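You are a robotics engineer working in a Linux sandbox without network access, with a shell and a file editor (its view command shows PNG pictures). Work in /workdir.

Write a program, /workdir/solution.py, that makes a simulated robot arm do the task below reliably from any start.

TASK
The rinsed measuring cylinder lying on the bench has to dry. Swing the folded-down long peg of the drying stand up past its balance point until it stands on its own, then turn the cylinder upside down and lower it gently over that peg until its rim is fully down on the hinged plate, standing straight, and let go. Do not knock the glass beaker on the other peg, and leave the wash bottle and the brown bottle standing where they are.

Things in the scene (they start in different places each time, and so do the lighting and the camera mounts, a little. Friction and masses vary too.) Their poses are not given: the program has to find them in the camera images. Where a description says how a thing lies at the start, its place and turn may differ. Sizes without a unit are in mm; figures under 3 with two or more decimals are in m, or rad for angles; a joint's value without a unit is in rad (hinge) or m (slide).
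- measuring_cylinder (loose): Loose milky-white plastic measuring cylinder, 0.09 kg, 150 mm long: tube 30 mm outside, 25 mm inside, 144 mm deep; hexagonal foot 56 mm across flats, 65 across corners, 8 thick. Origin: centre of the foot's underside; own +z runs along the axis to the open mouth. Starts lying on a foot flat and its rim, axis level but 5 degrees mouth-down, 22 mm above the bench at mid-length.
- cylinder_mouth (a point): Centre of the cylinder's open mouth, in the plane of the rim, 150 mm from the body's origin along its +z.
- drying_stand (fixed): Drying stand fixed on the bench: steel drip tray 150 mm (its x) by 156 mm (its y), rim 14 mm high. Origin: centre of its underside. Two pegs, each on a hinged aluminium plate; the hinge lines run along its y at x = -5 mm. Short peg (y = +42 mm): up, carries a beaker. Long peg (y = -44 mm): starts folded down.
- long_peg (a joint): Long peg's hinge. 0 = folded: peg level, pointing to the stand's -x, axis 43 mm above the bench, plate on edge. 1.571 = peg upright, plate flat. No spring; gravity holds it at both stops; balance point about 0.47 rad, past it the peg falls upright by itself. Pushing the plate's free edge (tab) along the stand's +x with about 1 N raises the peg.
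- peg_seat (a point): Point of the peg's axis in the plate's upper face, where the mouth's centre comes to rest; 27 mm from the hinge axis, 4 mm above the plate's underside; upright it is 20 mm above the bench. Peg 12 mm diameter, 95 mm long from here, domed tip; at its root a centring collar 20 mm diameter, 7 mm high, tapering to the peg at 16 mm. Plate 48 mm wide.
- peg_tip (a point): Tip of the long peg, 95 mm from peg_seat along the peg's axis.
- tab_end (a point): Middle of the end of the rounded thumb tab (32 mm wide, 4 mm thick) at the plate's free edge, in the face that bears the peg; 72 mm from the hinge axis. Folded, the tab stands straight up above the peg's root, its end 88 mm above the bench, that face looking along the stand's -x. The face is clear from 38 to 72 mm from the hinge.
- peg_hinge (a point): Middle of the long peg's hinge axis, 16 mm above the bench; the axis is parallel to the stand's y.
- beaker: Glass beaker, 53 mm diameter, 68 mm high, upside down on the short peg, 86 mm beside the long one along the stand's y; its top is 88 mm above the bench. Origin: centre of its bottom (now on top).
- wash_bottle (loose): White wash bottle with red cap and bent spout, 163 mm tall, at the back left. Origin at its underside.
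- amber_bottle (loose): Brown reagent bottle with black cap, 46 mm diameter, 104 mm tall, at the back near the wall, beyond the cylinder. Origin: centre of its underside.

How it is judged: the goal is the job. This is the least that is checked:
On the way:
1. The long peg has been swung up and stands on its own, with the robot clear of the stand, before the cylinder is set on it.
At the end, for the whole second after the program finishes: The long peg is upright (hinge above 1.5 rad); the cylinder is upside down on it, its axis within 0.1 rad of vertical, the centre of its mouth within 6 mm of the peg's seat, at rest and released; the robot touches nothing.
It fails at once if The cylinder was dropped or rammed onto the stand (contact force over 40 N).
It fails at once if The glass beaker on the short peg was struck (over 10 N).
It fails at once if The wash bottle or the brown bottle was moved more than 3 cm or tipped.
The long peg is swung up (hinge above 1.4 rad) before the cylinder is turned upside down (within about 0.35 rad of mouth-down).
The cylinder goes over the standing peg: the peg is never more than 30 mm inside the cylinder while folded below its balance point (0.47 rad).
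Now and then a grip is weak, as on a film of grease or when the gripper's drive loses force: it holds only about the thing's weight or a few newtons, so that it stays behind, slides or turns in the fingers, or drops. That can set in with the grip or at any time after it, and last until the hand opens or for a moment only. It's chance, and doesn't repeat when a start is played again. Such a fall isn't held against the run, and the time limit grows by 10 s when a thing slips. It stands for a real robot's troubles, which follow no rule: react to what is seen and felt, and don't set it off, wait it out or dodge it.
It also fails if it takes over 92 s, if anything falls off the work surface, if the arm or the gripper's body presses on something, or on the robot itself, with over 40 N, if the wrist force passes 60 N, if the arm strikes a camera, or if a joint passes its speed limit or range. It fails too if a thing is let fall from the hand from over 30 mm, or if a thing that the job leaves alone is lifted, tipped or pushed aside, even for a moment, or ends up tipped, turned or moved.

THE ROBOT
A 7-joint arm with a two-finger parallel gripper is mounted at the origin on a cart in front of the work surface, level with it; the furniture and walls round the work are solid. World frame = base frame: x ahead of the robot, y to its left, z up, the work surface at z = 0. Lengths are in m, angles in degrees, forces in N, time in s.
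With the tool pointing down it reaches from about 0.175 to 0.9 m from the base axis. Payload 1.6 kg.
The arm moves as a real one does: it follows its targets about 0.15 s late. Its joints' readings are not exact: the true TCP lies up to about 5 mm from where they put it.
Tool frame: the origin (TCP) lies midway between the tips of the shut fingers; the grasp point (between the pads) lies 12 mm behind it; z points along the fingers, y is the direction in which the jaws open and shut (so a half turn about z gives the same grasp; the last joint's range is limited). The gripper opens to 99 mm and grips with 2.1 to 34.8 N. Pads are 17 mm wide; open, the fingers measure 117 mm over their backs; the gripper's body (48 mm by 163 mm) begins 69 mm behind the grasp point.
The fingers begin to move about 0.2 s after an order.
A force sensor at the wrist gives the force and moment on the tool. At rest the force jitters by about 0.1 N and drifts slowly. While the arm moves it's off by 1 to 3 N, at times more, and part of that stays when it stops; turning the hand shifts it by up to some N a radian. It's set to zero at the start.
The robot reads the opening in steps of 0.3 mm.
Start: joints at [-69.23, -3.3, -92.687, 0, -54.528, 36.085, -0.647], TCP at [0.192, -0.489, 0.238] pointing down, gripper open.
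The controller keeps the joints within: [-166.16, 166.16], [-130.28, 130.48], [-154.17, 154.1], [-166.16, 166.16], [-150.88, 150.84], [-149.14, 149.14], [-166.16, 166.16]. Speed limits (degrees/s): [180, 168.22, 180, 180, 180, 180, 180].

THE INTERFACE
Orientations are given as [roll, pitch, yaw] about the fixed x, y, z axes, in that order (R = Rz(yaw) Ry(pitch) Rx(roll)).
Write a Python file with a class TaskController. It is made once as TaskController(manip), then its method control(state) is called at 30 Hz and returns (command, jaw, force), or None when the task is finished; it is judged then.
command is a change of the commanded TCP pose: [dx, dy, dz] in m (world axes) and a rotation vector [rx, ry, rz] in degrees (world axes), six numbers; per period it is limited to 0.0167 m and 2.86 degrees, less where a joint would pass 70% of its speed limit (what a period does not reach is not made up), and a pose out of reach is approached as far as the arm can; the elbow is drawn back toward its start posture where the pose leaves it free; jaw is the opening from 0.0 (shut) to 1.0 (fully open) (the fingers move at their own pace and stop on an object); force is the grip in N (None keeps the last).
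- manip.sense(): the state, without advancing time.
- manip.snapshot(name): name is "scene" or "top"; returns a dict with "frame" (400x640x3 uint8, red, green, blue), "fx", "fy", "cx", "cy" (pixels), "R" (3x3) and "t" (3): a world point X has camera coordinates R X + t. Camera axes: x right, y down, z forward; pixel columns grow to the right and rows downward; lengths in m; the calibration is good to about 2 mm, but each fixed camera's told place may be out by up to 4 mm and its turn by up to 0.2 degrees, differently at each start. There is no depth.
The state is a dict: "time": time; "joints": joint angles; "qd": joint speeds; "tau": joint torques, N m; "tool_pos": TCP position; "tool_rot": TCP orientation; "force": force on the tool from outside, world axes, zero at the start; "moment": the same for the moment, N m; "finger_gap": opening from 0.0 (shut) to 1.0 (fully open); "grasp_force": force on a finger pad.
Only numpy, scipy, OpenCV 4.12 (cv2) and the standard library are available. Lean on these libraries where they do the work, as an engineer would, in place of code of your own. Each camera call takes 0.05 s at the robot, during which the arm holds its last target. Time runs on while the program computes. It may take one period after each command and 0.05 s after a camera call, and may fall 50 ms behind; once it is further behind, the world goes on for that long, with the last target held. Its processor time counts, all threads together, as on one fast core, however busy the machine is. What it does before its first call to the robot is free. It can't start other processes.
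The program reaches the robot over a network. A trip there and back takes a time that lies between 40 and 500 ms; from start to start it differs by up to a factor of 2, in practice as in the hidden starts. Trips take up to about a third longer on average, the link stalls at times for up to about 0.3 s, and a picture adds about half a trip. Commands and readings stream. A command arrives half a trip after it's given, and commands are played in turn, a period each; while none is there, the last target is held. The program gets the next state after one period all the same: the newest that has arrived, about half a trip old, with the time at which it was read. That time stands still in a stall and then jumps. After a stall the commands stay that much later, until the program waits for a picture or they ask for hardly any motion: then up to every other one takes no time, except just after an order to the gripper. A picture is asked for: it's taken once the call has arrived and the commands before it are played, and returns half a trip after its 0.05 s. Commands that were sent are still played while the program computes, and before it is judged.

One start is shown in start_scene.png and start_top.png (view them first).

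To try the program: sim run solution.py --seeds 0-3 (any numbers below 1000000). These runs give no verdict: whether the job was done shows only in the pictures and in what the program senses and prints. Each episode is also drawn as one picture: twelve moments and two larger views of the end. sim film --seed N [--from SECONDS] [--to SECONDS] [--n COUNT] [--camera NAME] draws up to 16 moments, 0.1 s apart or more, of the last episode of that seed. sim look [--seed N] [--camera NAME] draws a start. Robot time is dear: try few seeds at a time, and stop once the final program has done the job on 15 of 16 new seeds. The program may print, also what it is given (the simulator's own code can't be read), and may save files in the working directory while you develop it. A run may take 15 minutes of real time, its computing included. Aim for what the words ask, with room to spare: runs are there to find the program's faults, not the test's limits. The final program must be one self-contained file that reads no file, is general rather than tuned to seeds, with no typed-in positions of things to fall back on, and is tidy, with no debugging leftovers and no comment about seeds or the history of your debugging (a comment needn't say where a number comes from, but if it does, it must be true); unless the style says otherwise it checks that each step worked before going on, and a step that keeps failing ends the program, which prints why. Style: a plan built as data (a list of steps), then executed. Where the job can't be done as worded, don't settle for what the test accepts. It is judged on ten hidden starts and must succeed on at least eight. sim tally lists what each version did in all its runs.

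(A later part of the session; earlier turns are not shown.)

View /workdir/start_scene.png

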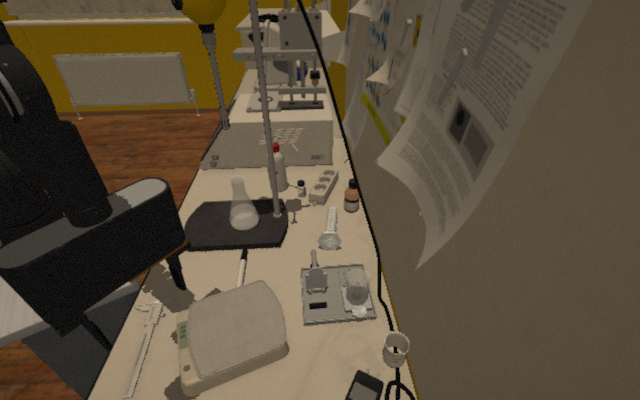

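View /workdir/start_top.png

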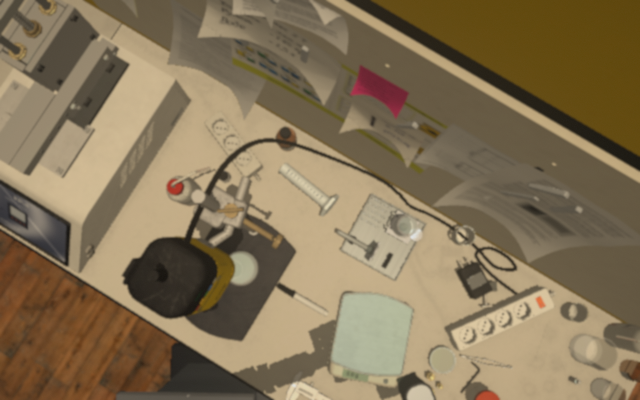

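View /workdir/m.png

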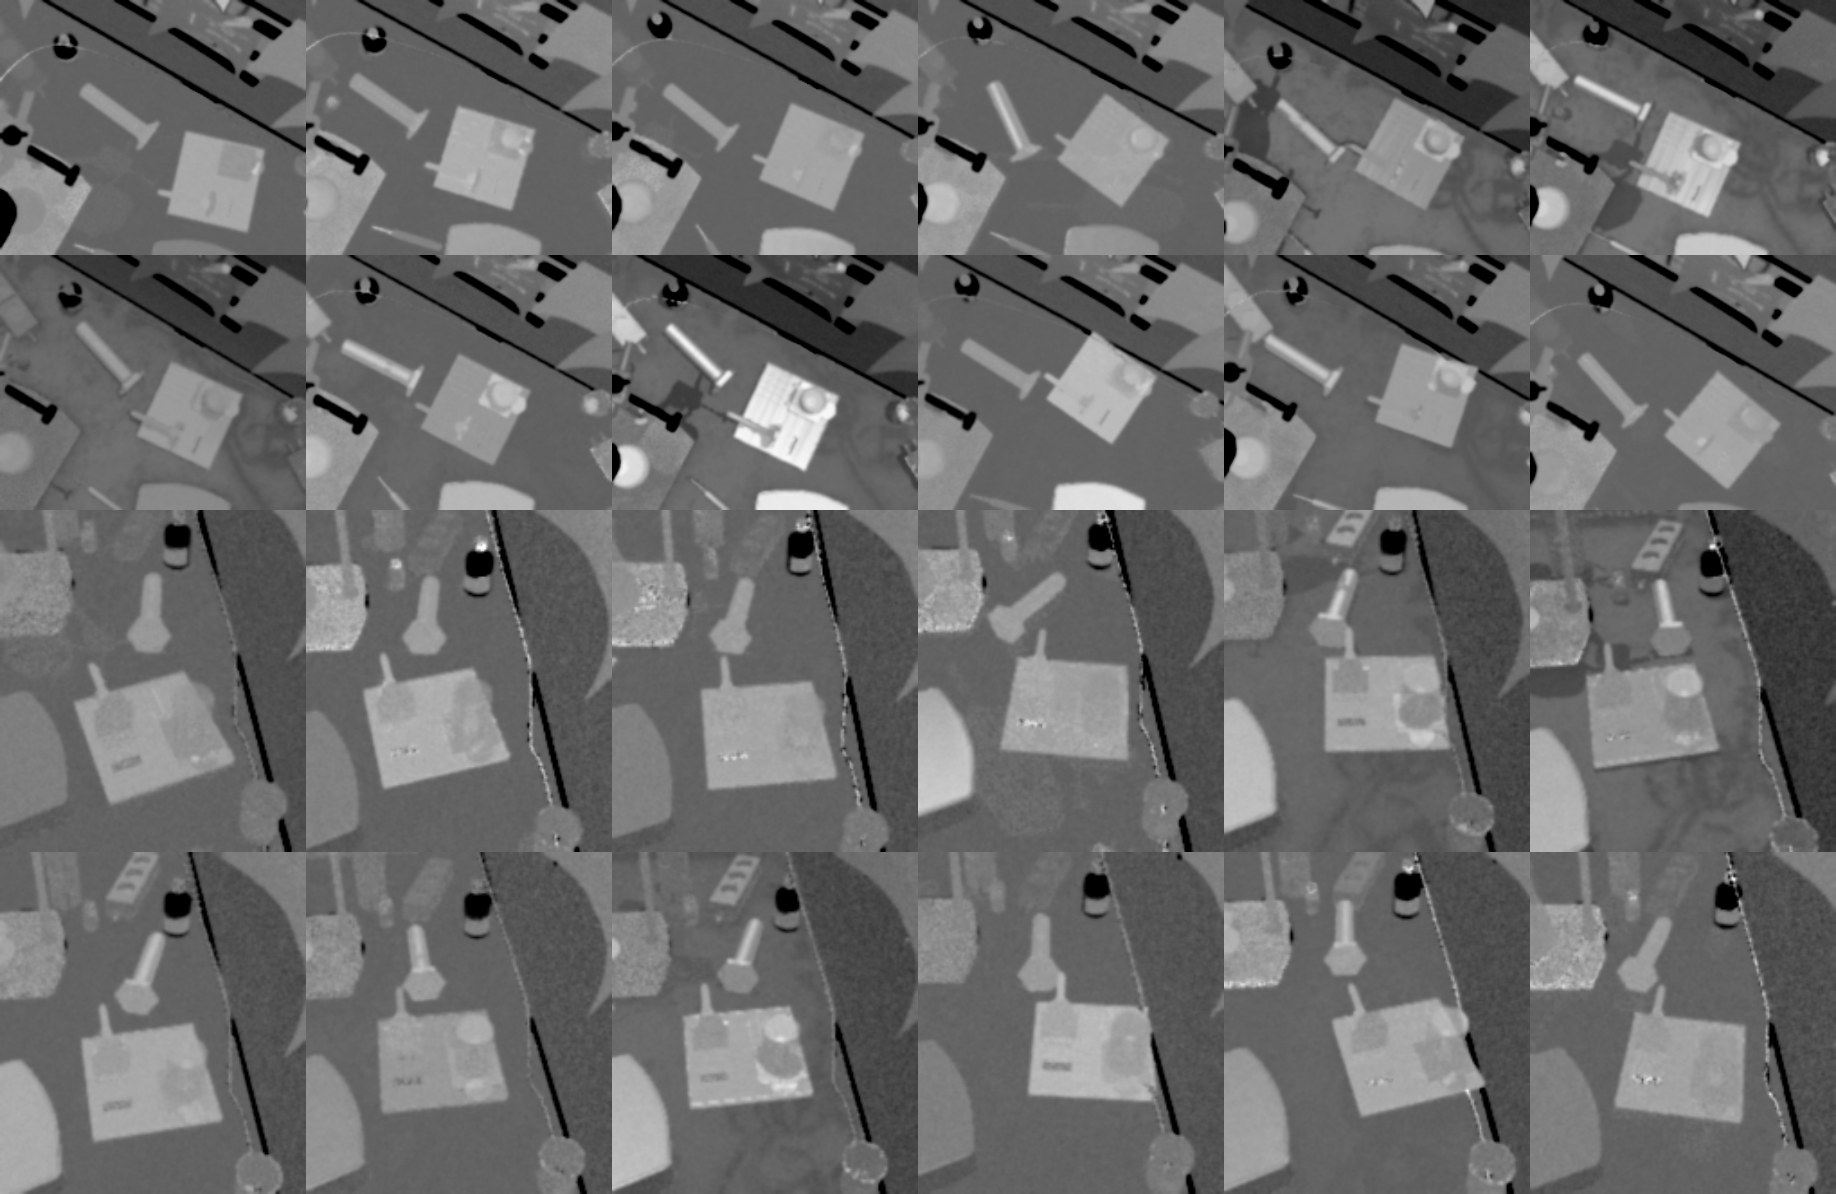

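```bash
cd /workdir; cat > vision_part.py <<'E'
# ---------------------------------------------------------------- geometry
# A pose is [x, y, z, heading, pitch] (m, degrees) with R = Rz(heading) Ry(pitch).
# Its y axis is always level; pitch 180 points its z axis straight down.

def rotation(pose):
    return Rotation.from_euler("ZY", pose[3:5], degrees=True)


def to_world(pose, points):
    return rotation(pose).apply(points) + pose[:3]


def wrap(angle):
    return (angle + 180.0) % 360.0 - 180.0


def bearing(point):
    return np.degrees(np.arctan2(point[1], point[0]))


def prism(radius, z0, z1, sides):
    """Corners of a prism along z, with one corner on the y axis."""
    a = np.arange(sides) * 2 * np.pi / sides
    return np.array([[radius * s, radius * c, z]
                     for s, c in zip(np.sin(a), np.cos(a)) for z in (z0, z1)])


def box(xs, ys, zs):
    return np.array(list(product(xs, ys, zs)))


# Things, as lists of convex parts in their own frames.
LENGTH = 0.150
TUBE_DIAMETER = 0.030
CYLINDER = [prism(TUBE_DIAMETER / 2, 0.008, LENGTH, 20), prism(0.0325, 0.0, 0.008, 6)]
LYING_HEIGHT, LYING_PITCH = 0.028, 265.0

HINGE = np.array([-0.005, -0.044, 0.016])
SEAT = HINGE + [0.027, 0.0, 0.004]
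PEG_LENGTH = 0.095
BEAKER_TOP = np.array([0.022, 0.042, 0.088])
TRAY = box((-0.075, 0.075), (-0.078, 0.078), (0.0, 0.014))
FOLDED_PEG = prism(0.006, -0.101, -0.004, 12)[:, ::-1] + HINGE + [0.0, 0.0, 0.027]
STAND = [TRAY, FOLDED_PEG]
# The black pad that the long peg's plate comes to rest on, and covers.
REST_PAD = box((0.040, 0.042), np.linspace(-0.054, -0.034, 5), (0.012,))
TRAY_FLOOR = box((0.020, 0.062), np.linspace(-0.060, -0.028, 5), (0.012,))


# ------------------------------------------------------------------ vision

class View:
    """One picture. Plastic and metal are bluer than the bench, in light and in
    shadow alike, so outlines are matched on the gradient of blueness."""

    def __init__(self, shot, shift=(0.0, 0.0, 0.0)):
        self.focal = np.array([shot["fx"], shot["fy"]])
        self.centre = np.array([shot["cx"], shot["cy"]])
        self.R = np.asarray(shot["R"])
        self.t = np.asarray(shot["t"]) - self.R @ shift
        rgb = cv2.GaussianBlur(shot["frame"].astype(np.float32), (0, 0), 0.6)
        self.grey = rgb.mean(axis=2)
        log = cv2.log(rgb + 12.0)
        blueness = log[..., 2] - 0.5 * (log[..., 0] + log[..., 1])
        self.coarse, self.fine = (self._edges(blueness, s) for s in (2.0, 0.7))

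    @staticmethod
    def _edges(image, sigma):
        """Downhill gradient, scaled by the contrast around it."""
        smooth = cv2.GaussianBlur(image, (0, 0), sigma)
        gx, gy = (cv2.Sobel(smooth, -1, *d, scale=-0.125) for d in ((1, 0), (0, 1)))
        around = cv2.sqrt(cv2.GaussianBlur(gx * gx + gy * gy, (0, 0), 1.5 + sigma))
        around += 0.012 / (1.0 + sigma)
        return cv2.merge([gx / around, gy / around])

    def project(self, points):
        cam = points @ self.R.T + self.t
        return cam[..., :2] / cam[..., 2:] * self.focal + self.centre

    def sample(self, image, points):
        """Image values at an (n, m, 3) array of world points."""
        return cv2.remap(image, self.project(points).astype(np.float32), None, cv2.INTER_LINEAR)

    def outline(self, parts, pose):
        """Own-frame points along a thing's silhouette, and their outward image normals."""
        hulls, points, normals = [], [], []
        for part in parts:
            pixels = self.project(to_world(pose, part))
            hull = ConvexHull(pixels)
            hulls.append(hull.equations)
            ring = np.append(hull.vertices, hull.vertices[0])
            sides = np.diff(pixels[ring], axis=0)
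            lengths = np.linalg.norm(sides, axis=1)
            ends = np.append(0.0, np.cumsum(lengths))
            along = np.arange(0.5, ends[-1], 1.5)
            side = np.searchsorted(ends, along) - 1
            share = ((along - ends[side]) / lengths[side])[:, None]
            points.append(part[ring[side]] * (1 - share) + part[ring[side + 1]] * share)
            normals.append(sides[side, ::-1] * [1, -1] / lengths[side, None])
        points, normals = np.vstack(points), np.vstack(normals)
        pixels = self.project(to_world(pose, points))
        free = np.all([(pixels @ h[:, :2].T + h[:, 2]).max(axis=1) > -0.2 for h in hulls], axis=0)
        return points[free], normals[free]

    def match(self, outline, poses, fine=True):
        """For each pose, how well the picture's edges follow the outline (about 1 at best)."""
        points, normals = outline
        poses = np.atleast_2d(poses)
        turns = Rotation.from_euler("ZY", poses[:, 3:], degrees=True).as_matrix()
        world = points @ turns.transpose(0, 2, 1) + poses[:, None, :3]
        edges = self.sample(self.fine if fine else self.coarse, world)
        return np.einsum("nmk,mk->n", edges, normals) / len(points)

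    def pad_brightness(self, stand):
        """Brightness where the rest pad is, as a share of that beside it."""
        pad, floor = (np.median(self.sample(self.grey, to_world(stand, p)[None]))
                      for p in (REST_PAD, TRAY_FLOOR))
        return pad / max(floor, 1.0)


def refine(views, parts, pose, freedoms, spans=(3.0, 1.5, 0.7, 0.3)):
    """Pattern search for the best-matching pose. Each row of `freedoms` is a unit
    change of pose; `spans` are the step sizes tried in turn. Returns (pose, match)."""
    pattern = np.array(list(product((0, -1, 1), repeat=len(freedoms)))) @ np.array(freedoms)
    for span in spans:
        outlines = [view.outline(parts, pose) for view in views]
        for _ in range(6):
            trials = pose + span * pattern
            scores = np.mean([v.match(o, trials, span < 2) for v, o in zip(views, outlines)], axis=0)
            pose = trials[scores.argmax()]
            if scores.argmax() == 0:
                break
    return pose, scores.max()


X, Y, Z, HEADING, PITCH = np.diag([0.001, 0.001, 0.001, 0.6, 0.6])
ON_BENCH = [X, Y, HEADING]


def search_bench(top, parts, height, pitch, headings, count):
    """The `count` likeliest poses of a thing resting within the arm's reach."""
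    cell, half = 0.004, 42
    xs, ys = np.arange(0.1, 0.9, cell), np.arange(-0.8, 0.5, cell)
    grid = np.stack(np.meshgrid(xs, ys, [0.015]), axis=-1)[:, :, 0]
    edges = top.coarse
    blobs = top.sample(cv2.Sobel(edges[..., 0], -1, 1, 0) + cv2.Sobel(edges[..., 1], -1, 0, 1), grid)
    maps = []
    for heading in headings:
        mask = np.zeros((2 * half + 1,) * 2, np.float32)
        for part in parts:
            corners = to_world(np.array([0, 0, 0, heading, pitch]), part)[:, :2] / cell + half
            cv2.fillConvexPoly(mask, cv2.convexHull(np.int32(corners * 16)), 1.0, shift=4)
        maps.append(cv2.filter2D(blobs, -1, mask))
    maps = np.array(maps) * (np.linalg.norm(grid, axis=-1) < 0.9)
    peaks = np.argwhere(maps == maximum_filter(maps, (5, 7, 7), mode="wrap"))
    peaks = peaks[np.argsort(-maps[tuple(peaks.T)])[:count]]
    return [np.array([xs[i], ys[j], height, headings[k], pitch]) for k, j, i in peaks]


def locate_stand(views):
    """The stand's pose, each camera's offset from it, and the poorer camera's match."""
    guesses = search_bench(views[0], [TRAY], 0.0, 0.0, np.arange(0.0, 180.0, 6.0), 3)
    tray, _ = max((refine(views, [TRAY], g, ON_BENCH, (3.0, 1.5)) for g in guesses),
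                  key=lambda fit: fit[1])
    turns = [tray + [0, 0, 0, quarter, 0] for quarter in (0, 90, 180, 270)]
    pose = min(turns, key=lambda p: sum(v.pad_brightness(p) - 5 * v.match(v.outline(STAND, p), p)[0]
                                        for v in views))
    fits = [refine([view], STAND, pose, ON_BENCH) for view in views]
    stand = np.mean([p for p, _ in fits], axis=0)
    return stand, [(stand - p)[:3] for p, _ in fits], min(score for _, score in fits)


def locate_lying_cylinder(views):
    guesses = search_bench(views[0], CYLINDER, LYING_HEIGHT, LYING_PITCH,
                           np.arange(0.0, 360.0, 6.0), 10)
    pose, _ = max((refine(views, CYLINDER, g, ON_BENCH, (3.0, 1.5)) for g in guesses),
                  key=lambda fit: fit[1])
    return refine(views, CYLINDER, pose, ON_BENCH, (1.5, 0.7, 0.3))
E
cat > head_part.py <<'E'
from itertools import product
import cv2
import numpy as np
from scipy.ndimage import maximum_filter
from scipy.spatial import ConvexHull
from scipy.spatial.transform import Rotation
E
cat head_part.py vision_part.py > vis.py
cat > tv.py <<'E'
import pickle,glob,time,sys
from vis import *
cv2.setNumThreads(1)
np.set_printoptions(precision=4,suppress=True,linewidth=200)
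ds=[pickle.load(open(f,'rb')) for f in sorted(glob.glob('data/s*.pkl'))]
ims=[];rect=[[],[]]
for d in ds:
    t=time.process_time(); V=[View(d['top']),View(d['scene'])]; t1=time.process_time()
    s,sh,sc=locate_stand(V); t2=time.process_time()
    V=[View(d['top'],sh[0]),View(d['scene'],sh[1])]
    c,cs=locate_lying_cylinder(V); t3=time.process_time()
    f=[refine([v],STAND,s,ON_BENCH)[0][3] for v in V]
    c5,s5=refine(V,CYLINDER,c,[X,Y,Z,HEADING,PITCH],(1.5,.7,.3))
    print(s,sh[0][:2]*2000,'%.2f dyaw %.2f'%(sc,f[0]-f[1]),c,'%.2f'%cs,(c5-c)*[1e3,1e3,1e3,1,1],['%.2f'%v.pad_brightness(s) for v in V],'t %.2f %.2f %.2f'%(t1-t,t2-t1,t3-t2))
    for k,(v,n,roi) in enumerate(zip(V,('top','scene'),((110,240),(150,230)))):
        im=cv2.resize(d[n]['frame'][roi[0]:roi[0]+200,roi[1]:roi[1]+220],None,fx=2.2,fy=2.2,interpolation=cv2.INTER_CUBIC)
        for parts,p in((STAND,s),(CYLINDER,c)):
            for q in v.project(to_world(p,v.outline(parts,p)[0])): 
                q=(q-roi[::-1]+.5)*2.2; im[int(q[1]),int(q[0])]=(255,0,0)
        ims.append(im)
        g=np.stack(np.meshgrid(np.arange(-.12,.12,.0005),np.arange(.12,-.12,-.0005),[.012]),-1)[:,:,0]
        rect[k].append(v.sample(d[n]['frame'],to_world(s,g.reshape(-1,3)).reshape(g.shape)))
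cv2.imwrite('m.png',np.vstack([np.hstack(ims[i:i+4]) for i in range(4,20,4)])[:,:,::-1])
r=np.hstack([np.mean(x,0) for x in rect]).astype(np.uint8); r[::40,::4]=(255,0,0); r[::4,::40]=(255,0,0); cv2.imwrite('m2.png',cv2.resize(r[:,:,::-1],None,fx=1.8,fy=1.8))
E
python3 tv.py
```

View /workdir/m.png

View /workdir/m2.png

```text
[  0.5023  -0.4745   0.     256.89     0.    ] [-1.9  2.9] 1.01 dyaw 0.00 [  0.5828  -0.3508   0.028  233.46   265.    ] 1.02 [ 0.3   0.3  -0.7   0.   -0.84] ['0.78', '0.35'] t 0.05 0.29 0.59
[  0.513   -0.4264   0.     251.64     0.    ] [ 4.9 -4.1] 1.05 dyaw 0.36 [  0.5742  -0.3084   0.028  233.82   265.    ] 1.04 [ 0.4   0.7  -1.9   0.   -0.42] ['0.72', '0.18'] t 0.11 0.41 0.49
[  0.525   -0.4557   0.     246.09     0.    ] [0.5 5.6] 0.98 dyaw 0.00 [  0.5594  -0.3016   0.028  230.04   265.    ] 1.00 [ 0.8   0.8  -2.7   0.   -0.66] ['0.75', '0.15'] t 0.14 0.41 0.56
[  0.5349  -0.449    0.     231.87     0.    ] [-3.8  3.8] 1.00 dyaw 0.00 [  0.5283  -0.2884   0.028  204.     265.    ] 0.99 [ 0.4   1.   -2.1  -0.18  0.18] ['0.84', '0.24'] t 0.13 0.42 0.49
[  0.557   -0.4397   0.     238.68     0.    ] [4.4 1.9] 0.90 dyaw -0.18 [  0.5272   0.4222   0.028   58.68   265.    ] 0.44 [-1.   -1.    1.7   1.5   3.42] ['0.83', '0.33'] t 0.11 0.44 0.47
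Traceback (most recent call last):
  File "/workdir/tv.py", line 19, in <module>
    q=(q-roi[::-1]+.5)*2.2; im[int(q[1]),int(q[0])]=(255,0,0)
                            ~~^^^^^^^^^^^^^^^^^^^^^
IndexError: index -487 is out of bounds for axis 1 with size 484
```

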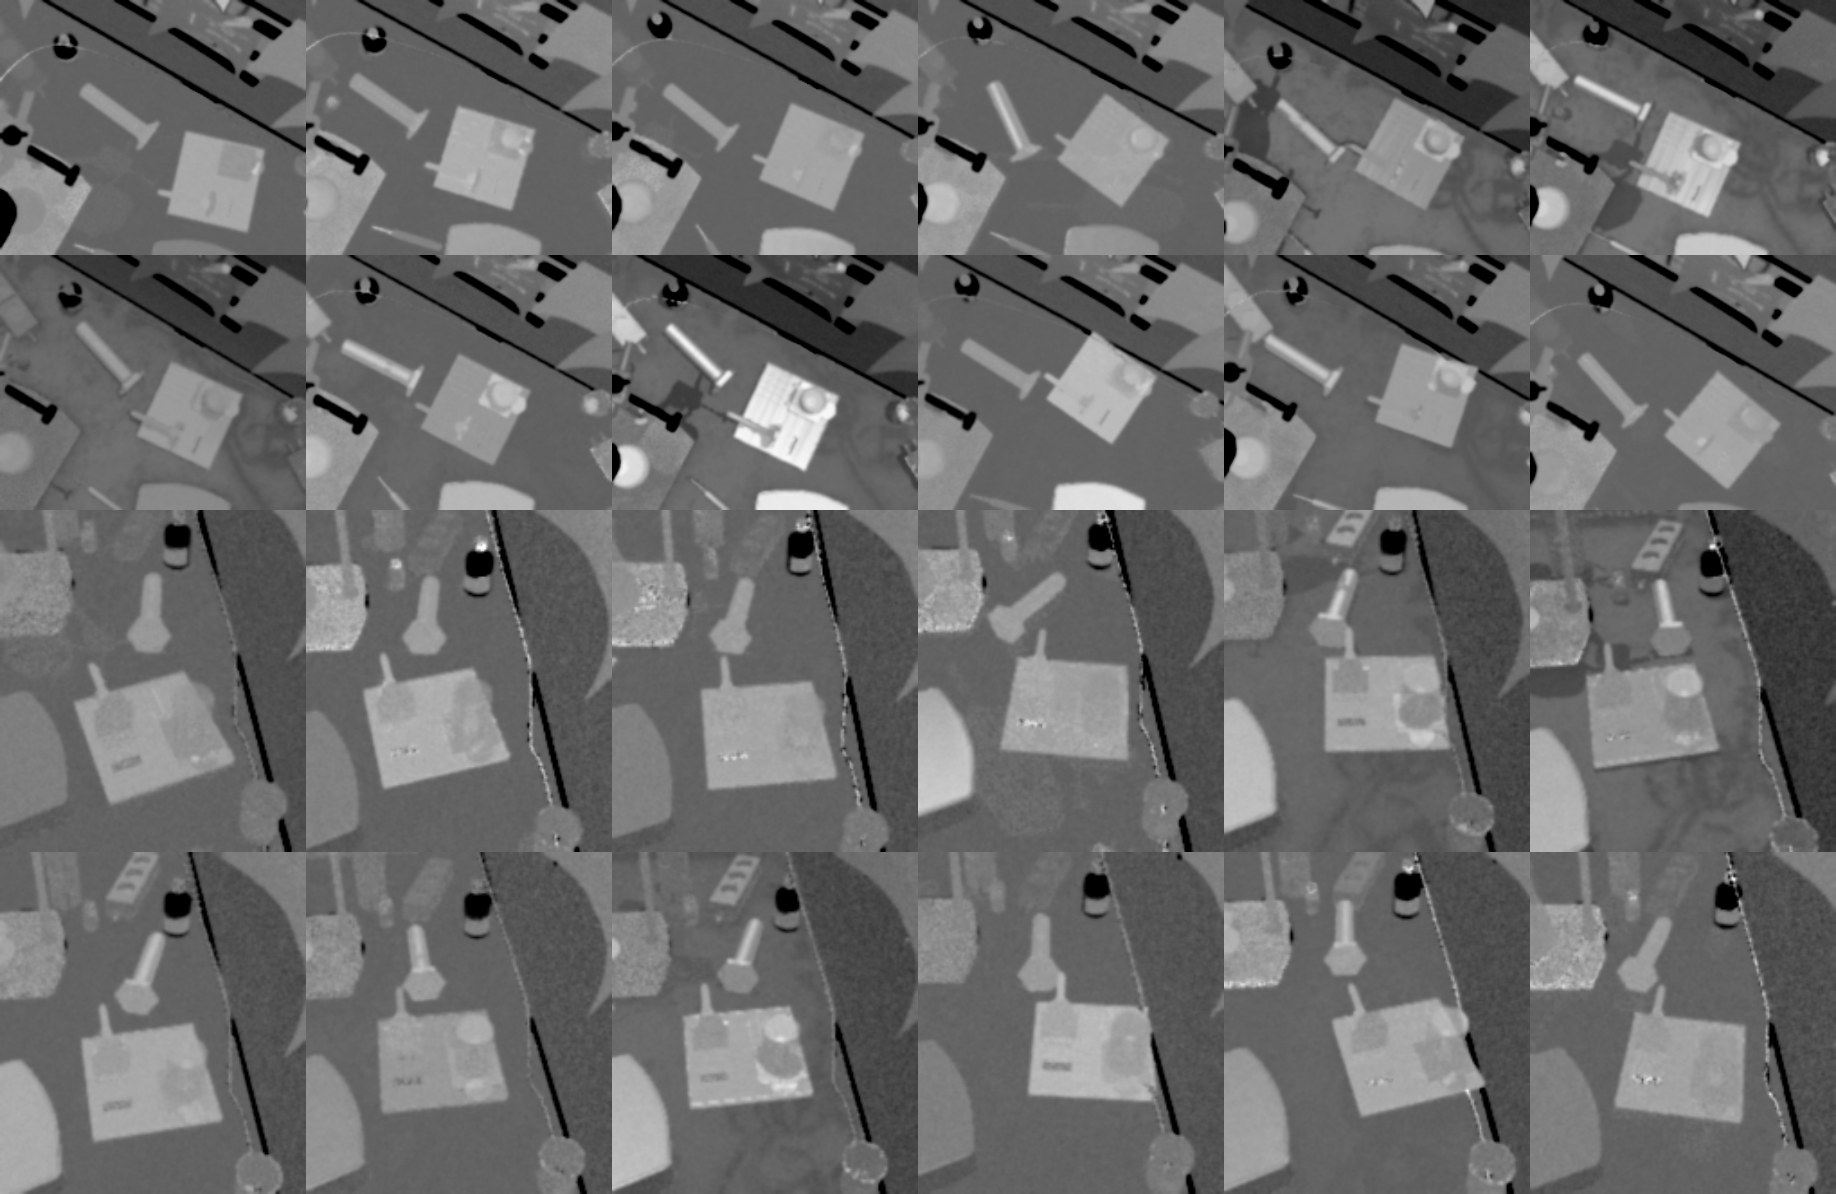

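```text
The path /workdir/m2.png does not exist. Please provide a valid path.
```

```bash
cd /workdir; python3 - <<'E'
s=open('vision_part.py').read()
a=s.index('def search_bench'); b=s.index('def locate_stand')
s=s[:a]+'''def search_bench(views, parts, height, pitch, headings, count):
    """The `count` likeliest poses of a thing resting within the arm's reach."""
    cell, half = 0.004, 42
    xs, ys = np.arange(0.1, 0.9, cell), np.arange(-0.8, 0.3, cell)
    grid = np.stack(np.meshgrid(xs, ys, [0.015]), axis=-1)[:, :, 0]
    # Summed over a shape, the edges' divergence is their flux through its outline.
    blobs = sum(v.sample(cv2.Sobel(v.coarse[..., 0], -1, 1, 0)
                         + cv2.Sobel(v.coarse[..., 1], -1, 0, 1), grid) for v in views[:1])
    maps = []
    for heading in headings:
        mask = np.zeros((2 * half + 1,) * 2, np.float32)
        for part in parts:
            corners = to_world(np.array([0, 0, 0, heading, pitch]), part)[:, :2] / cell + half
            cv2.fillConvexPoly(mask, cv2.convexHull(np.int32(corners * 16)), 1.0, shift=4)
        maps.append(cv2.filter2D(blobs, -1, mask))
    maps = np.array(maps) * (np.linalg.norm(grid, axis=-1) < 0.9)
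    peaks = np.argwhere(maps == maximum_filter(maps, (5, 7, 7), mode="wrap"))
    peaks = peaks[np.argsort(-maps[tuple(peaks.T)])[:20 * count]]
    poses = [np.array([xs[i], ys[j], height, headings[k], pitch]) for k, j, i in peaks]
    scores = [sum(v.match(v.outline(parts, p), p, False)[0] for v in views) for p in poses]
    print('   ranks',np.argsort(scores)[::-1][:4],np.sort(scores)[::-1][:4])
    return [poses[i] for i in np.argsort(scores)[::-1][:count]]


'''+s[b:]
s=s.replace('search_bench(views[0]','search_bench(views').replace('6.0), 10)','6.0), 6)').replace('6.0), 3)','6.0), 2)')
open('vision_part.py','w').write(s)
E
cat head_part.py vision_part.py > vis.py; sed -i 's/im\[int(q\[1\]),int(q\[0\])\]=(255,0,0)/cv2.circle(im,(int(q[0]),int(q[1])),0,(255,0,0))/' tv.py; python3 tv.py
```

View /workdir/m.png

View /workdir/m2.png

```text
   ranks [0 1 3 5] [1.9739 1.6629 1.0464 0.9995]
   ranks [ 0  1 29 23] [1.9996 1.1744 0.8929 0.8389]
[  0.5023  -0.4745   0.     256.89     0.    ] [-1.9  2.9] 1.01 dyaw 0.00 [  0.5828  -0.3508   0.028  233.46   265.    ] 1.02 [ 0.3   0.3  -0.7   0.   -0.84] ['0.78', '0.35'] t 0.04 0.20 0.47
   ranks [0 1 6 7] [1.9211 1.7667 0.9687 0.9087]
   ranks [ 0  1  6 38] [2.0195 1.2868 0.9816 0.9532]
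[  0.513   -0.4264   0.     251.64     0.    ] [ 4.9 -4.1] 1.05 dyaw 0.36 [  0.5742  -0.3084   0.028  233.82   265.    ] 1.04 [ 0.4   0.7  -1.9   0.   -0.42] ['0.72', '0.18'] t 0.10 0.39 0.51
   ranks [0 1 2 5] [1.8965 1.6678 1.1583 1.1472]
   ranks [ 0  1 12 11] [1.9144 1.2769 0.9491 0.8955]
[  0.525   -0.4557   0.     246.09     0.    ] [0.5 5.6] 0.98 dyaw 0.00 [  0.5594  -0.3016   0.028  230.04   265.    ] 1.00 [ 0.8   0.8  -2.7   0.   -0.66] ['0.75', '0.15'] t 0.16 0.43 0.74
   ranks [0 1 2 5] [1.8354 1.6348 1.0551 0.8338]
   ranks [ 0  1 29 14] [1.9299 1.3088 0.9863 0.9004]
[  0.5349  -0.449    0.     231.87     0.    ] [-3.8  3.8] 1.00 dyaw 0.00 [  0.5283  -0.2884   0.028  204.     265.    ] 0.99 [ 0.4   1.   -2.1  -0.18  0.18] ['0.84', '0.24'] t 0.15 0.44 0.76
   ranks [ 0  1  6 24] [1.6285 1.3975 0.7869 0.7657]
   ranks [11  3 27 14] [1.311  1.0566 0.9338 0.9212]
[  0.557   -0.4397   0.     238.68     0.    ] [4.4 1.9] 0.90 dyaw -0.18 [  0.5518  -0.3097   0.028  226.5    265.    ] 0.69 [ 1.5   2.3  -3.8   0.   -0.18] ['0.83', '0.33'] t 0.15 0.37 0.49
   ranks [ 0  1 15  6] [1.7174 1.5371 0.8918 0.886 ]
   ranks [72 13 23 25] [0.9915 0.982  0.9671 0.9639]
[  0.5234  -0.3844   0.     244.71     0.    ] [4.4 3.5] 0.94 dyaw -0.42 [  0.6156  -0.3072   0.028  243.3    265.    ] 0.64 [ 0.8   1.5  -3.8  -0.18  0.48] ['0.76', '0.13'] t 0.10 0.41 0.57
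   ranks [0 1 2 4] [1.7186 1.6367 1.2328 1.1679]
   ranks [0 1 5 7] [1.7568 1.1534 0.973  0.938 ]
[  0.5236  -0.4508   0.     246.       0.    ] [1.6 6.7] 0.93 dyaw 0.00 [  0.5781  -0.3431   0.028  223.32   265.    ] 0.88 [ 0.8   1.1  -3.4  -0.18  0.18] ['0.81', '0.31'] t 0.13 0.43 0.52
   ranks [ 0  1  6 10] [1.8739 1.7153 1.1169 1.0483]
   ranks [ 0  1  2 32] [1.859  1.1505 1.0394 1.0226]
[  0.5254  -0.4247   0.     241.44     0.    ] [-2.3  1.5] 0.89 dyaw 0.18 [  0.5764  -0.3171   0.028  242.22   265.    ] 0.97 [ 0.8   0.8  -2.6   0.   -0.48] ['0.72', '0.30'] t 0.11 0.38 0.43
   ranks [0 1 2 6] [1.9065 1.7078 1.2776 0.9572]
   ranks [ 5 20 13 11] [1.4613 1.0952 1.0947 1.0529]
[  0.5306  -0.4188   0.     242.91     0.    ] [5.2 4.5] 1.05 dyaw -0.18 [  0.5955  -0.308    0.028  223.38   265.    ] 0.73 [ 1.8   1.8  -4.1   0.24 -0.42] ['0.78', '0.30'] t 0.10 0.39 0.43
   ranks [ 0  1  7 15] [1.9718 1.6963 0.9241 0.8192]
   ranks [ 0  1  6 14] [1.845  1.2159 1.0738 1.0128]
[  0.5722  -0.4522   0.     233.61     0.    ] [3.  3.4] 1.04 dyaw 0.36 [  0.5767  -0.3184   0.028  236.04   265.    ] 0.97 [ 0.4   0.4  -1.1   0.   -0.18] ['0.72', '0.42'] t 0.10 0.38 0.45
   ranks [ 0  1 18 35] [1.645  1.5699 1.1023 0.9906]
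   ranks [ 0  9  3 14] [1.8309 1.224  1.1794 1.1643]
[  0.5677  -0.4488   0.     251.43     0.    ] [-5.  4.] 1.00 dyaw -0.18 [  0.5879  -0.277    0.028  238.02   265.    ] 0.97 [ 0.7   0.7  -1.9   0.    0.48] ['0.77', '0.15'] t 0.11 0.38 0.49
   ranks [0 1 5 2] [1.8973 1.6935 1.0108 0.9871]
   ranks [ 0  1 20  3] [1.9551 1.3232 0.9136 0.9099]
[  0.5223  -0.4414   0.     230.22     0.    ] [3.7 2.3] 1.03 dyaw 0.00 [  0.5415  -0.2836   0.028  221.76   265.    ] 1.01 [ 0.7   0.4  -2.3   0.18 -0.6 ] ['0.80', '0.24'] t 0.10 0.39 0.49
```

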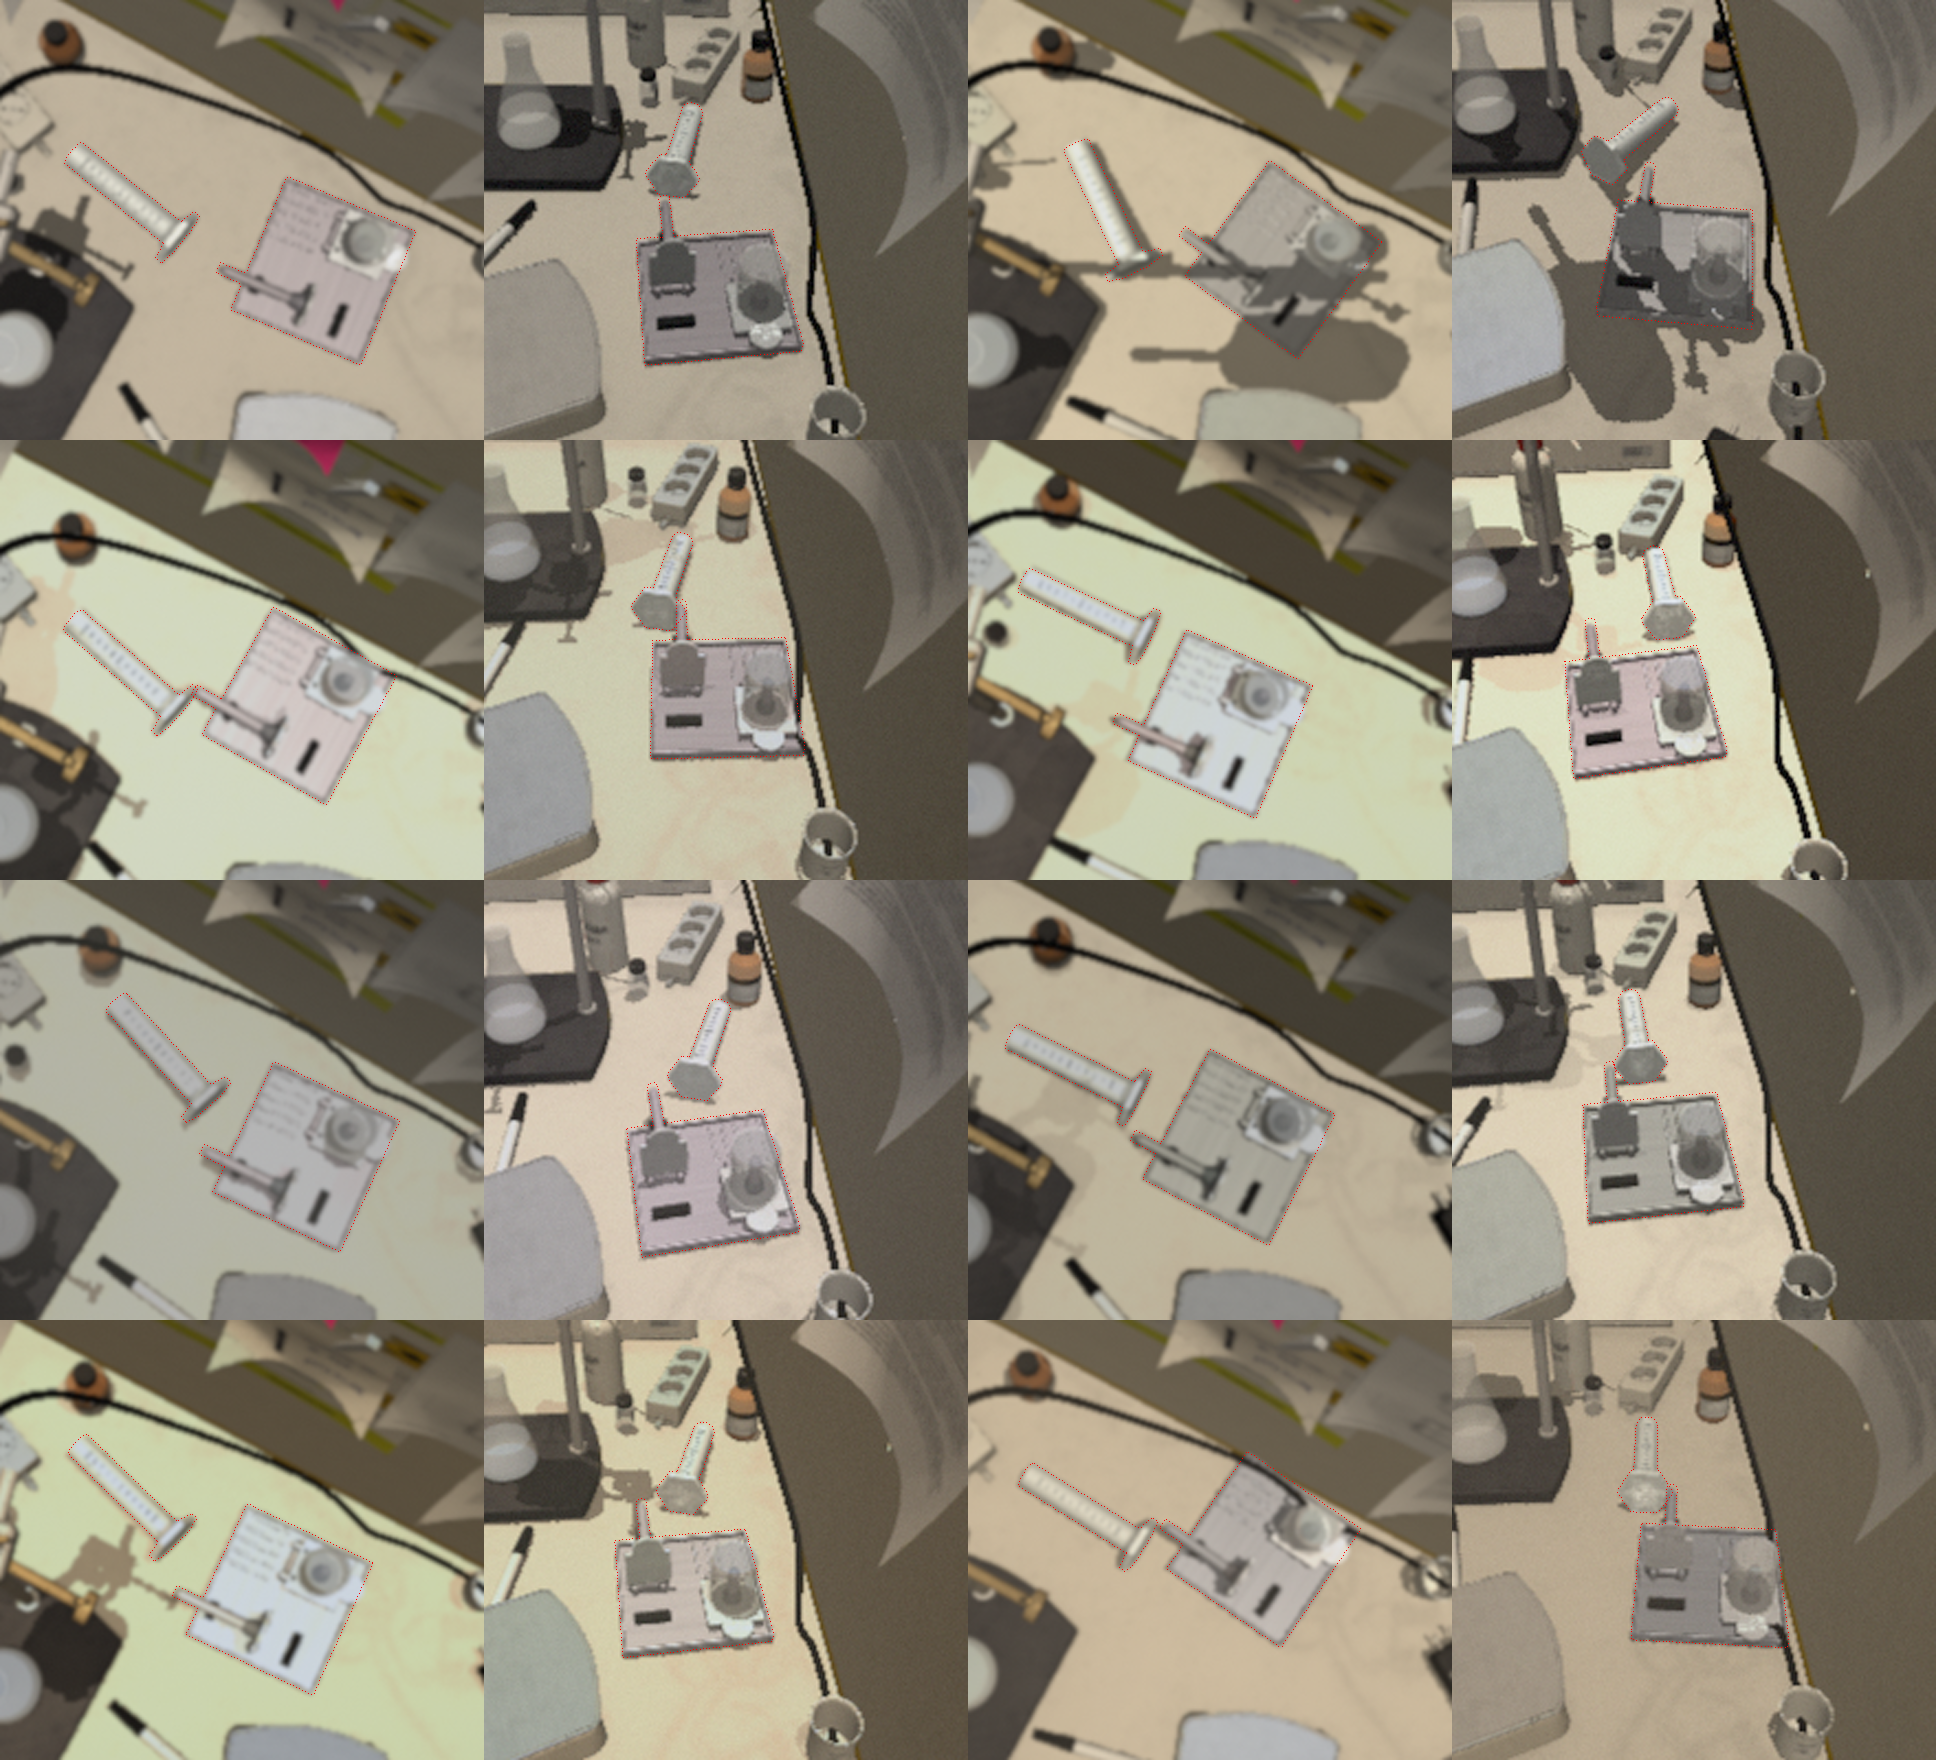

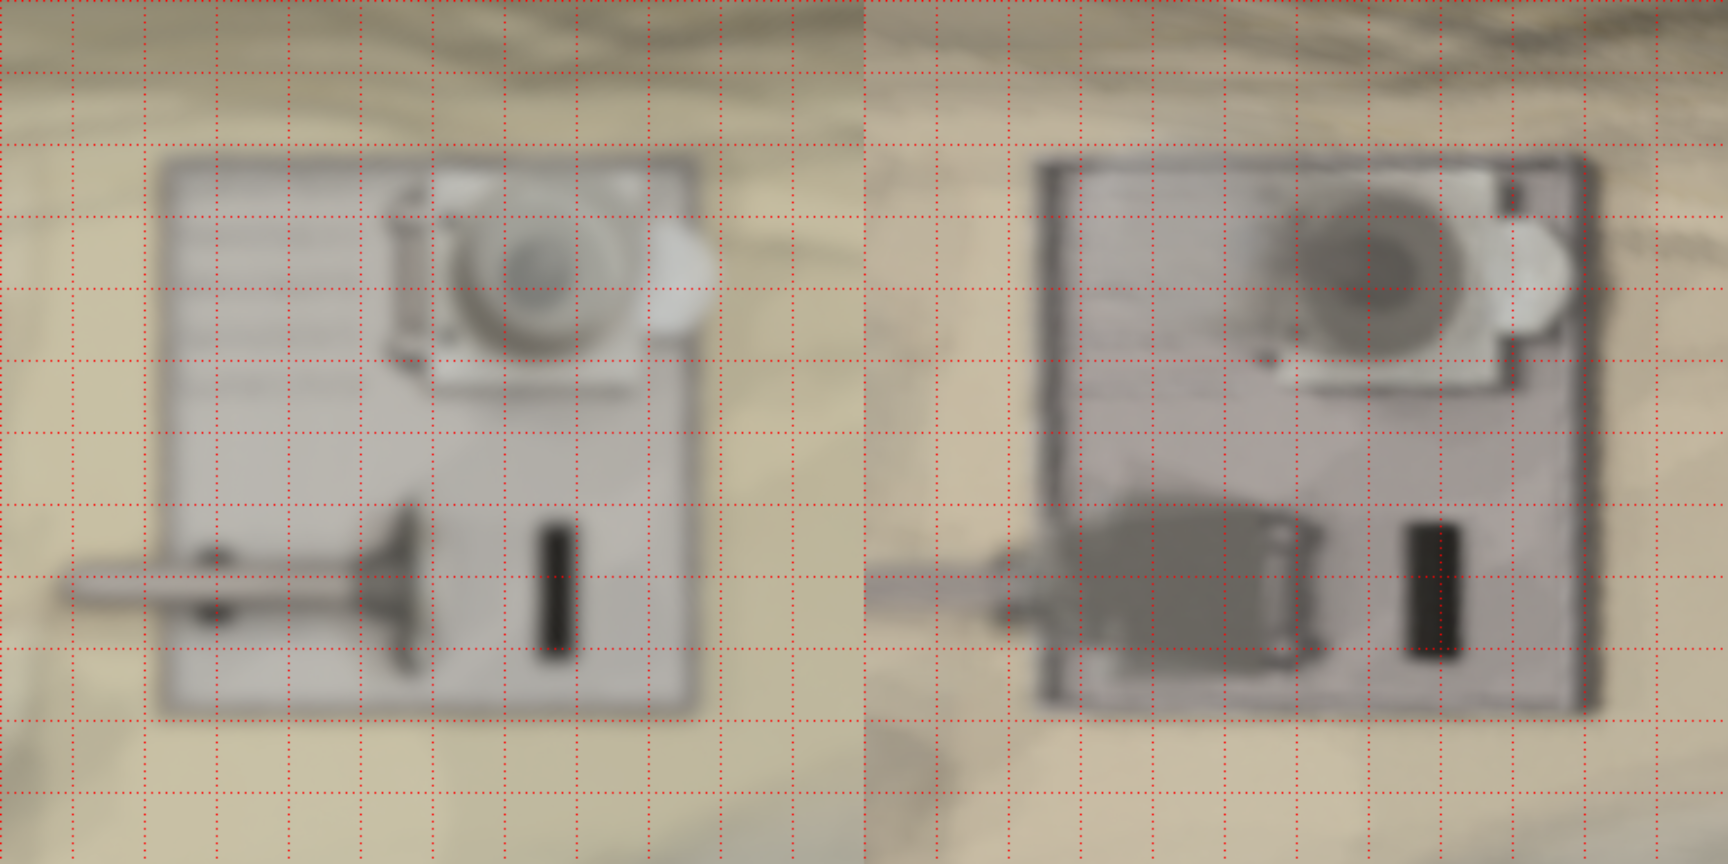

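```bash
cd /workdir; python3 - <<'E'
s=open('vision_part.py').read()
s=s.replace('''        rgb = cv2.GaussianBlur(shot["frame"].astype(np.float32), (0, 0), 0.6)
''','''        rgb = shot["frame"].astype(np.float32)
''').replace('''        self.coarse, self.fine = (self._edges(blueness, s) for s in (2.0, 0.7))
''','''        blueness = cv2.GaussianBlur(blueness, (0, 0), 0.6)
        # Over-exposed plastic turns very blue; the cap keeps its outline the strongest edge.
        seen = self.sample(np.dstack([self.grey, blueness]), GRID[::3, ::3]).reshape(-1, 2)
        bench = np.median(seen[seen[:, 0] > np.percentile(seen[:, 0], 75), 1])
        blueness = np.clip(blueness - bench, *CL)
        self.coarse, self.fine = (self._edges(blueness, s) for s in (SG, 0.7))
''').replace("    print('   ranks',np.argsort(scores)[::-1][:4],np.sort(scores)[::-1][:4])\n","    DBG[:]=np.argsort(scores)[::-1][0],np.sort(scores)[::-1][:3].round(2)\n")
s=s.replace('''    cell, half = 0.004, 42
    xs, ys = np.arange(0.1, 0.9, cell), np.arange(-0.8, 0.3, cell)
    grid = np.stack(np.meshgrid(xs, ys, [0.015]), axis=-1)[:, :, 0]
''','''    cell, half, grid = CELL, 42, GRID
''').replace("np.array([xs[i], ys[j], height","np.array([*GRID[j, i, :2], height")
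s=s.replace("class View:","""CELL = 0.004
GRID = np.stack(np.meshgrid(np.arange(0.1, 0.9, CELL), np.arange(-0.8, 0.3, CELL), [0.015]), axis=-1)[:, :, 0]
CL=[-1,1];SG=2.;DBG=[]
class View:""")
s=s.replace("box((0.040, 0.042), np.linspace(-0.054, -0.034, 5), (0.012,))","box((0.034, 0.036), np.linspace(-0.054, -0.034, 5), (0.013,))").replace("box((0.020, 0.062)","box((0.018, 0.055)").replace("[0.022, 0.042, 0.088]","[0.028, 0.042, 0.088]")
open('vision_part.py','w').write(s)
E
cat head_part.py vision_part.py > vis.py
cat > tv2.py <<'E'
import pickle,glob,time,sys,vis
from vis import *
cv2.setNumThreads(1)
np.set_printoptions(precision=2,suppress=True,linewidth=200)
ds=[pickle.load(open(f,'rb')) for f in sorted(glob.glob('data/s*.pkl'))]
vis.CL=[float(sys.argv[1]),float(sys.argv[2])];vis.SG=float(sys.argv[3])
print(sys.argv)
for d in ds:
    V=[View(d['top']),View(d['scene'])]
    s,sh,sc=locate_stand(V)
    V=[View(d['top'],sh[0]),View(d['scene'],sh[1])]
    c,cs=locate_lying_cylinder(V)
    c5,s5=refine(V,CYLINDER,c,[X,Y,Z,HEADING,PITCH],(1.5,.7,.3))
    print(sh[0][:2]*2000,'%.2f'%sc,'%.2f'%cs,vis.DBG,(c5-c)*[1e3,1e3,1e3,1,1],['%.2f'%v.pad_brightness(s) for v in V])
E
i=0; for a in "-1 1 2" "-.06 .07 1.5" "-.06 .1 1.5" "-.1 .13 1.5"; do i=$((i+1)); OMP_NUM_THREADS=1 python3 tv2.py $a > o$i.txt & done; wait; cat o?.txt
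```

```text
['tv2.py', '-1', '1', '2']
[-2.2  2.6] 1.01 1.02 [np.int64(0), array([2.  , 1.17, 0.89])] [ 0.    0.6  -1.   -0.18 -0.66] ['0.24', '0.37']
[ 4.9 -4.4] 1.05 1.03 [np.int64(0), array([2.02, 1.29, 0.98])] [ 0.4   1.   -1.8  -0.18 -0.42] ['0.24', '0.22']
[0.5 5.3] 0.99 1.00 [np.int64(0), array([1.92, 1.27, 0.95])] [ 0.5   0.9  -2.4   0.   -0.72] ['0.22', '0.22']
[-4.1  3.8] 1.00 0.99 [np.int64(0), array([1.93, 1.31, 0.98])] [ 0.4   1.   -2.1  -0.18  0.18] ['0.33', '0.34']
[4.4 1.9] 0.90 0.68 [np.int64(13), array([1.31, 1.05, 0.96])] [ 1.2   2.3  -3.5   0.   -0.18] ['0.24', '0.37']
[4.1 3.1] 0.94 0.64 [np.int64(73), array([0.99, 0.98, 0.97])] [ 0.9   1.2  -3.8  -0.18  0.66] ['0.21', '0.30']
[1.6 6.4] 0.93 0.88 [np.int64(0), array([1.75, 1.15, 0.97])] [ 0.7   1.   -3.2  -0.18  0.18] ['0.36', '0.32']
[-2.3  1.5] 0.90 0.97 [np.int64(0), array([1.86, 1.14, 1.04])] [ 0.8   1.1  -2.9  -0.18 -0.72] ['0.20', '0.33']
[5.2 4.5] 1.04 0.73 [np.int64(5), array([1.46, 1.09, 1.05])] [ 1.8   1.8  -3.7   0.24 -0.42] ['0.22', '0.33']
[3.  3.7] 1.04 0.97 [np.int64(0), array([1.84, 1.21, 1.07])] [ 0.4  0.4 -1.1  0.  -0.3] ['0.33', '0.42']
[-5.6  4.1] 1.00 0.96 [np.int64(0), array([1.83, 1.22, 1.18])] [ 0.4   1.   -1.8  -0.18  0.18] ['0.24', '0.21']
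[3.4 2.3] 1.03 1.01 [np.int64(0), array([1.95, 1.32, 0.91])] [ 0.4   0.7  -2.5   0.   -0.54] ['0.23', '0.15']
['tv2.py', '-.06', '.07', '1.5']
[-2.2  2. ] 0.96 1.00 [np.int64(0), array([1.95, 1.04, 0.8 ])] [ 0.3   0.3  -0.3   0.   -0.54] ['0.23', '0.36']
[ 4.5 -4.9] 0.97 1.00 [np.int64(0), array([1.91, 1.11, 0.89])] [ 0.3   0.3  -1.    0.   -0.24] ['0.24', '0.20']
[0.1 4.8] 0.98 0.98 [np.int64(0), array([1.82, 1.1 , 0.91])] [ 0.7   1.   -2.    0.   -0.48] ['0.22', '0.22']
[-4.2  3.4] 0.94 0.96 [np.int64(0), array([1.92, 1.16, 0.87])] [ 0.4   0.4  -1.5   0.    0.18] ['0.32', '0.32']
[3.8 1.9] 0.94 0.74 [np.int64(16), array([1.32, 1.03, 0.94])] [ 0.7  1.  -2.8  0.   0. ] ['0.25', '0.37']
[4.2 2.9] 0.98 0.74 [np.int64(1), array([1.34, 0.88, 0.83])] [ 0.5   1.1  -3.1  -0.18  0.24] ['0.21', '0.28']
[1.5 6. ] 0.95 0.90 [np.int64(0), array([1.7 , 1.06, 0.82])] [ 0.4   0.7  -2.3   0.    0.24] ['0.36', '0.32']
[-2.6  1.2] 0.91 1.00 [np.int64(0), array([1.77, 1.14, 0.86])] [ 0.4   1.   -1.5  -0.18 -0.48] ['0.20', '0.33']
[5.1 3.7] 1.00 0.84 [np.int64(0), array([1.62, 0.98, 0.92])] [ 0.4   1.3  -3.2  -0.18  0.42] ['0.22', '0.32']
[3.  2.9] 0.94 0.96 [np.int64(0), array([1.81, 1.08, 0.91])] [ 0.3   0.3   0.    0.   -0.36] ['0.33', '0.41']
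[-5.7  3.6] 0.96 0.99 [np.int64(0), array([1.77, 1.13, 1.04])] [ 0.    0.3  -0.7  -0.18  0.24] ['0.23', '0.20']
[3.  1.5] 0.95 0.99 [np.int64(0), array([1.87, 1.18, 0.91])] [ 0.4   0.   -1.5   0.24 -0.12] ['0.23', '0.14']
['tv2.py', '-.06', '.1', '1.5']
[-2.2  2.3] 1.02 1.02 [np.int64(0), array([2.04, 1.13, 0.82])] [ 0.    0.3  -0.4  -0.18 -0.66] ['0.23', '0.37']
[ 5.1 -4.5] 1.07 1.04 [np.int64(0), array([2.05, 1.23, 0.9 ])] [ 0.4   0.7  -1.9   0.   -0.42] ['0.24', '0.21']
[0.4 5.3] 1.01 1.00 [np.int64(0), array([1.92, 1.2 , 0.87])] [ 0.8   1.1  -2.9   0.   -0.54] ['0.22', '0.22']
[-3.8  3.7] 1.01 1.02 [np.int64(0), array([1.93, 1.3 , 0.92])] [ 0.1   1.   -2.2  -0.18  0.24] ['0.32', '0.35']
[4.1 2.3] 0.93 0.71 [np.int64(20), array([1.22, 0.94, 0.89])] [ 1.2   2.3  -3.8  -0.18 -0.24] ['0.26', '0.37']
[4.2 3.1] 0.99 0.71 [np.int64(10), array([1.19, 0.93, 0.9 ])] [ 1.1   1.2  -3.6  -0.06  0.36] ['0.21', '0.30']
[1.6 6.4] 0.93 0.90 [np.int64(0), array([1.74, 1.09, 0.89])] [ 0.4   1.   -2.6  -0.18  0.06] ['0.36', '0.32']
[-2.3  1.8] 0.91 1.01 [np.int64(0), array([1.89, 1.09, 0.98])] [ 0.5   0.8  -2.    0.   -0.54] ['0.21', '0.33']
[5.2 4. ] 1.09 0.81 [np.int64(0), array([1.65, 1.01, 0.99])] [ 1.1   1.2  -3.5   0.18  0.24] ['0.22', '0.32']
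[3. 3.] 1.05 0.98 [np.int64(0), array([1.88, 1.16, 0.98])] [ 0.3   0.6  -0.6   0.   -0.42] ['0.33', '0.41']
[-5.6  3.8] 1.02 1.01 [np.int64(0), array([1.86, 1.16, 1.13])] [ 0.4   0.4  -1.2   0.    0.42] ['0.24', '0.20']
[3.4 2. ] 1.03 1.01 [np.int64(0), array([1.97, 1.28, 0.94])] [ 0.    0.4  -1.9  -0.06 -0.6 ] ['0.23', '0.15']
['tv2.py', '-.1', '.13', '1.5']
[-2.2  2.6] 1.01 1.02 [np.int64(0), array([2.03, 1.13, 0.81])] [ 0.    0.6  -1.   -0.18 -0.66] ['0.24', '0.37']
[ 4.9 -4.4] 1.05 1.03 [np.int64(0), array([2.05, 1.24, 0.97])] [ 0.4   1.   -1.8  -0.18 -0.42] ['0.24', '0.22']
[0.5 5.3] 0.99 1.00 [np.int64(0), array([1.92, 1.21, 0.9 ])] [ 0.5   0.9  -2.4   0.   -0.72] ['0.22', '0.22']
[-4.1  3.8] 1.00 1.01 [np.int64(0), array([1.93, 1.3 , 0.87])] [ 0.4   1.   -2.1  -0.18  0.18] ['0.33', '0.34']
[4.4 2.3] 0.93 0.69 [np.int64(21), array([1.2 , 0.94, 0.94])] [ 1.5   2.9  -4.1  -0.18 -0.18] ['0.27', '0.37']
[4.1 3.1] 0.95 0.67 [np.int64(14), array([1.02, 0.9 , 0.89])] [ 1.1   1.2  -3.5   0.18  0.42] ['0.21', '0.30']
[1.6 6.4] 0.93 0.88 [np.int64(0), array([1.72, 1.08, 0.93])] [ 0.7   1.   -3.2  -0.18  0.18] ['0.36', '0.32']
[-2.3  1.5] 0.90 0.98 [np.int64(0), array([1.86, 1.09, 0.98])] [ 0.8  0.8 -2.3  0.  -0.9] ['0.20', '0.33']
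[5.5 4.1] 1.09 0.77 [np.int64(1), array([1.37, 1.04, 1.03])] [ 1.5   1.9  -4.1   0.24 -0.3 ] ['0.22', '0.34']
[3.3 3.4] 1.07 0.97 [np.int64(0), array([1.86, 1.16, 1.04])] [ 0.7   0.4  -1.1   0.18 -0.48] ['0.33', '0.42']
[-5.3  4.1] 1.03 0.98 [np.int64(0), array([1.82, 1.12, 1.11])] [ 0.7   1.   -2.1   0.    0.06] ['0.24', '0.21']
[3.4 2.3] 1.03 1.01 [np.int64(0), array([1.97, 1.28, 0.87])] [ 0.4   0.7  -2.5   0.   -0.54] ['0.23', '0.15']
```

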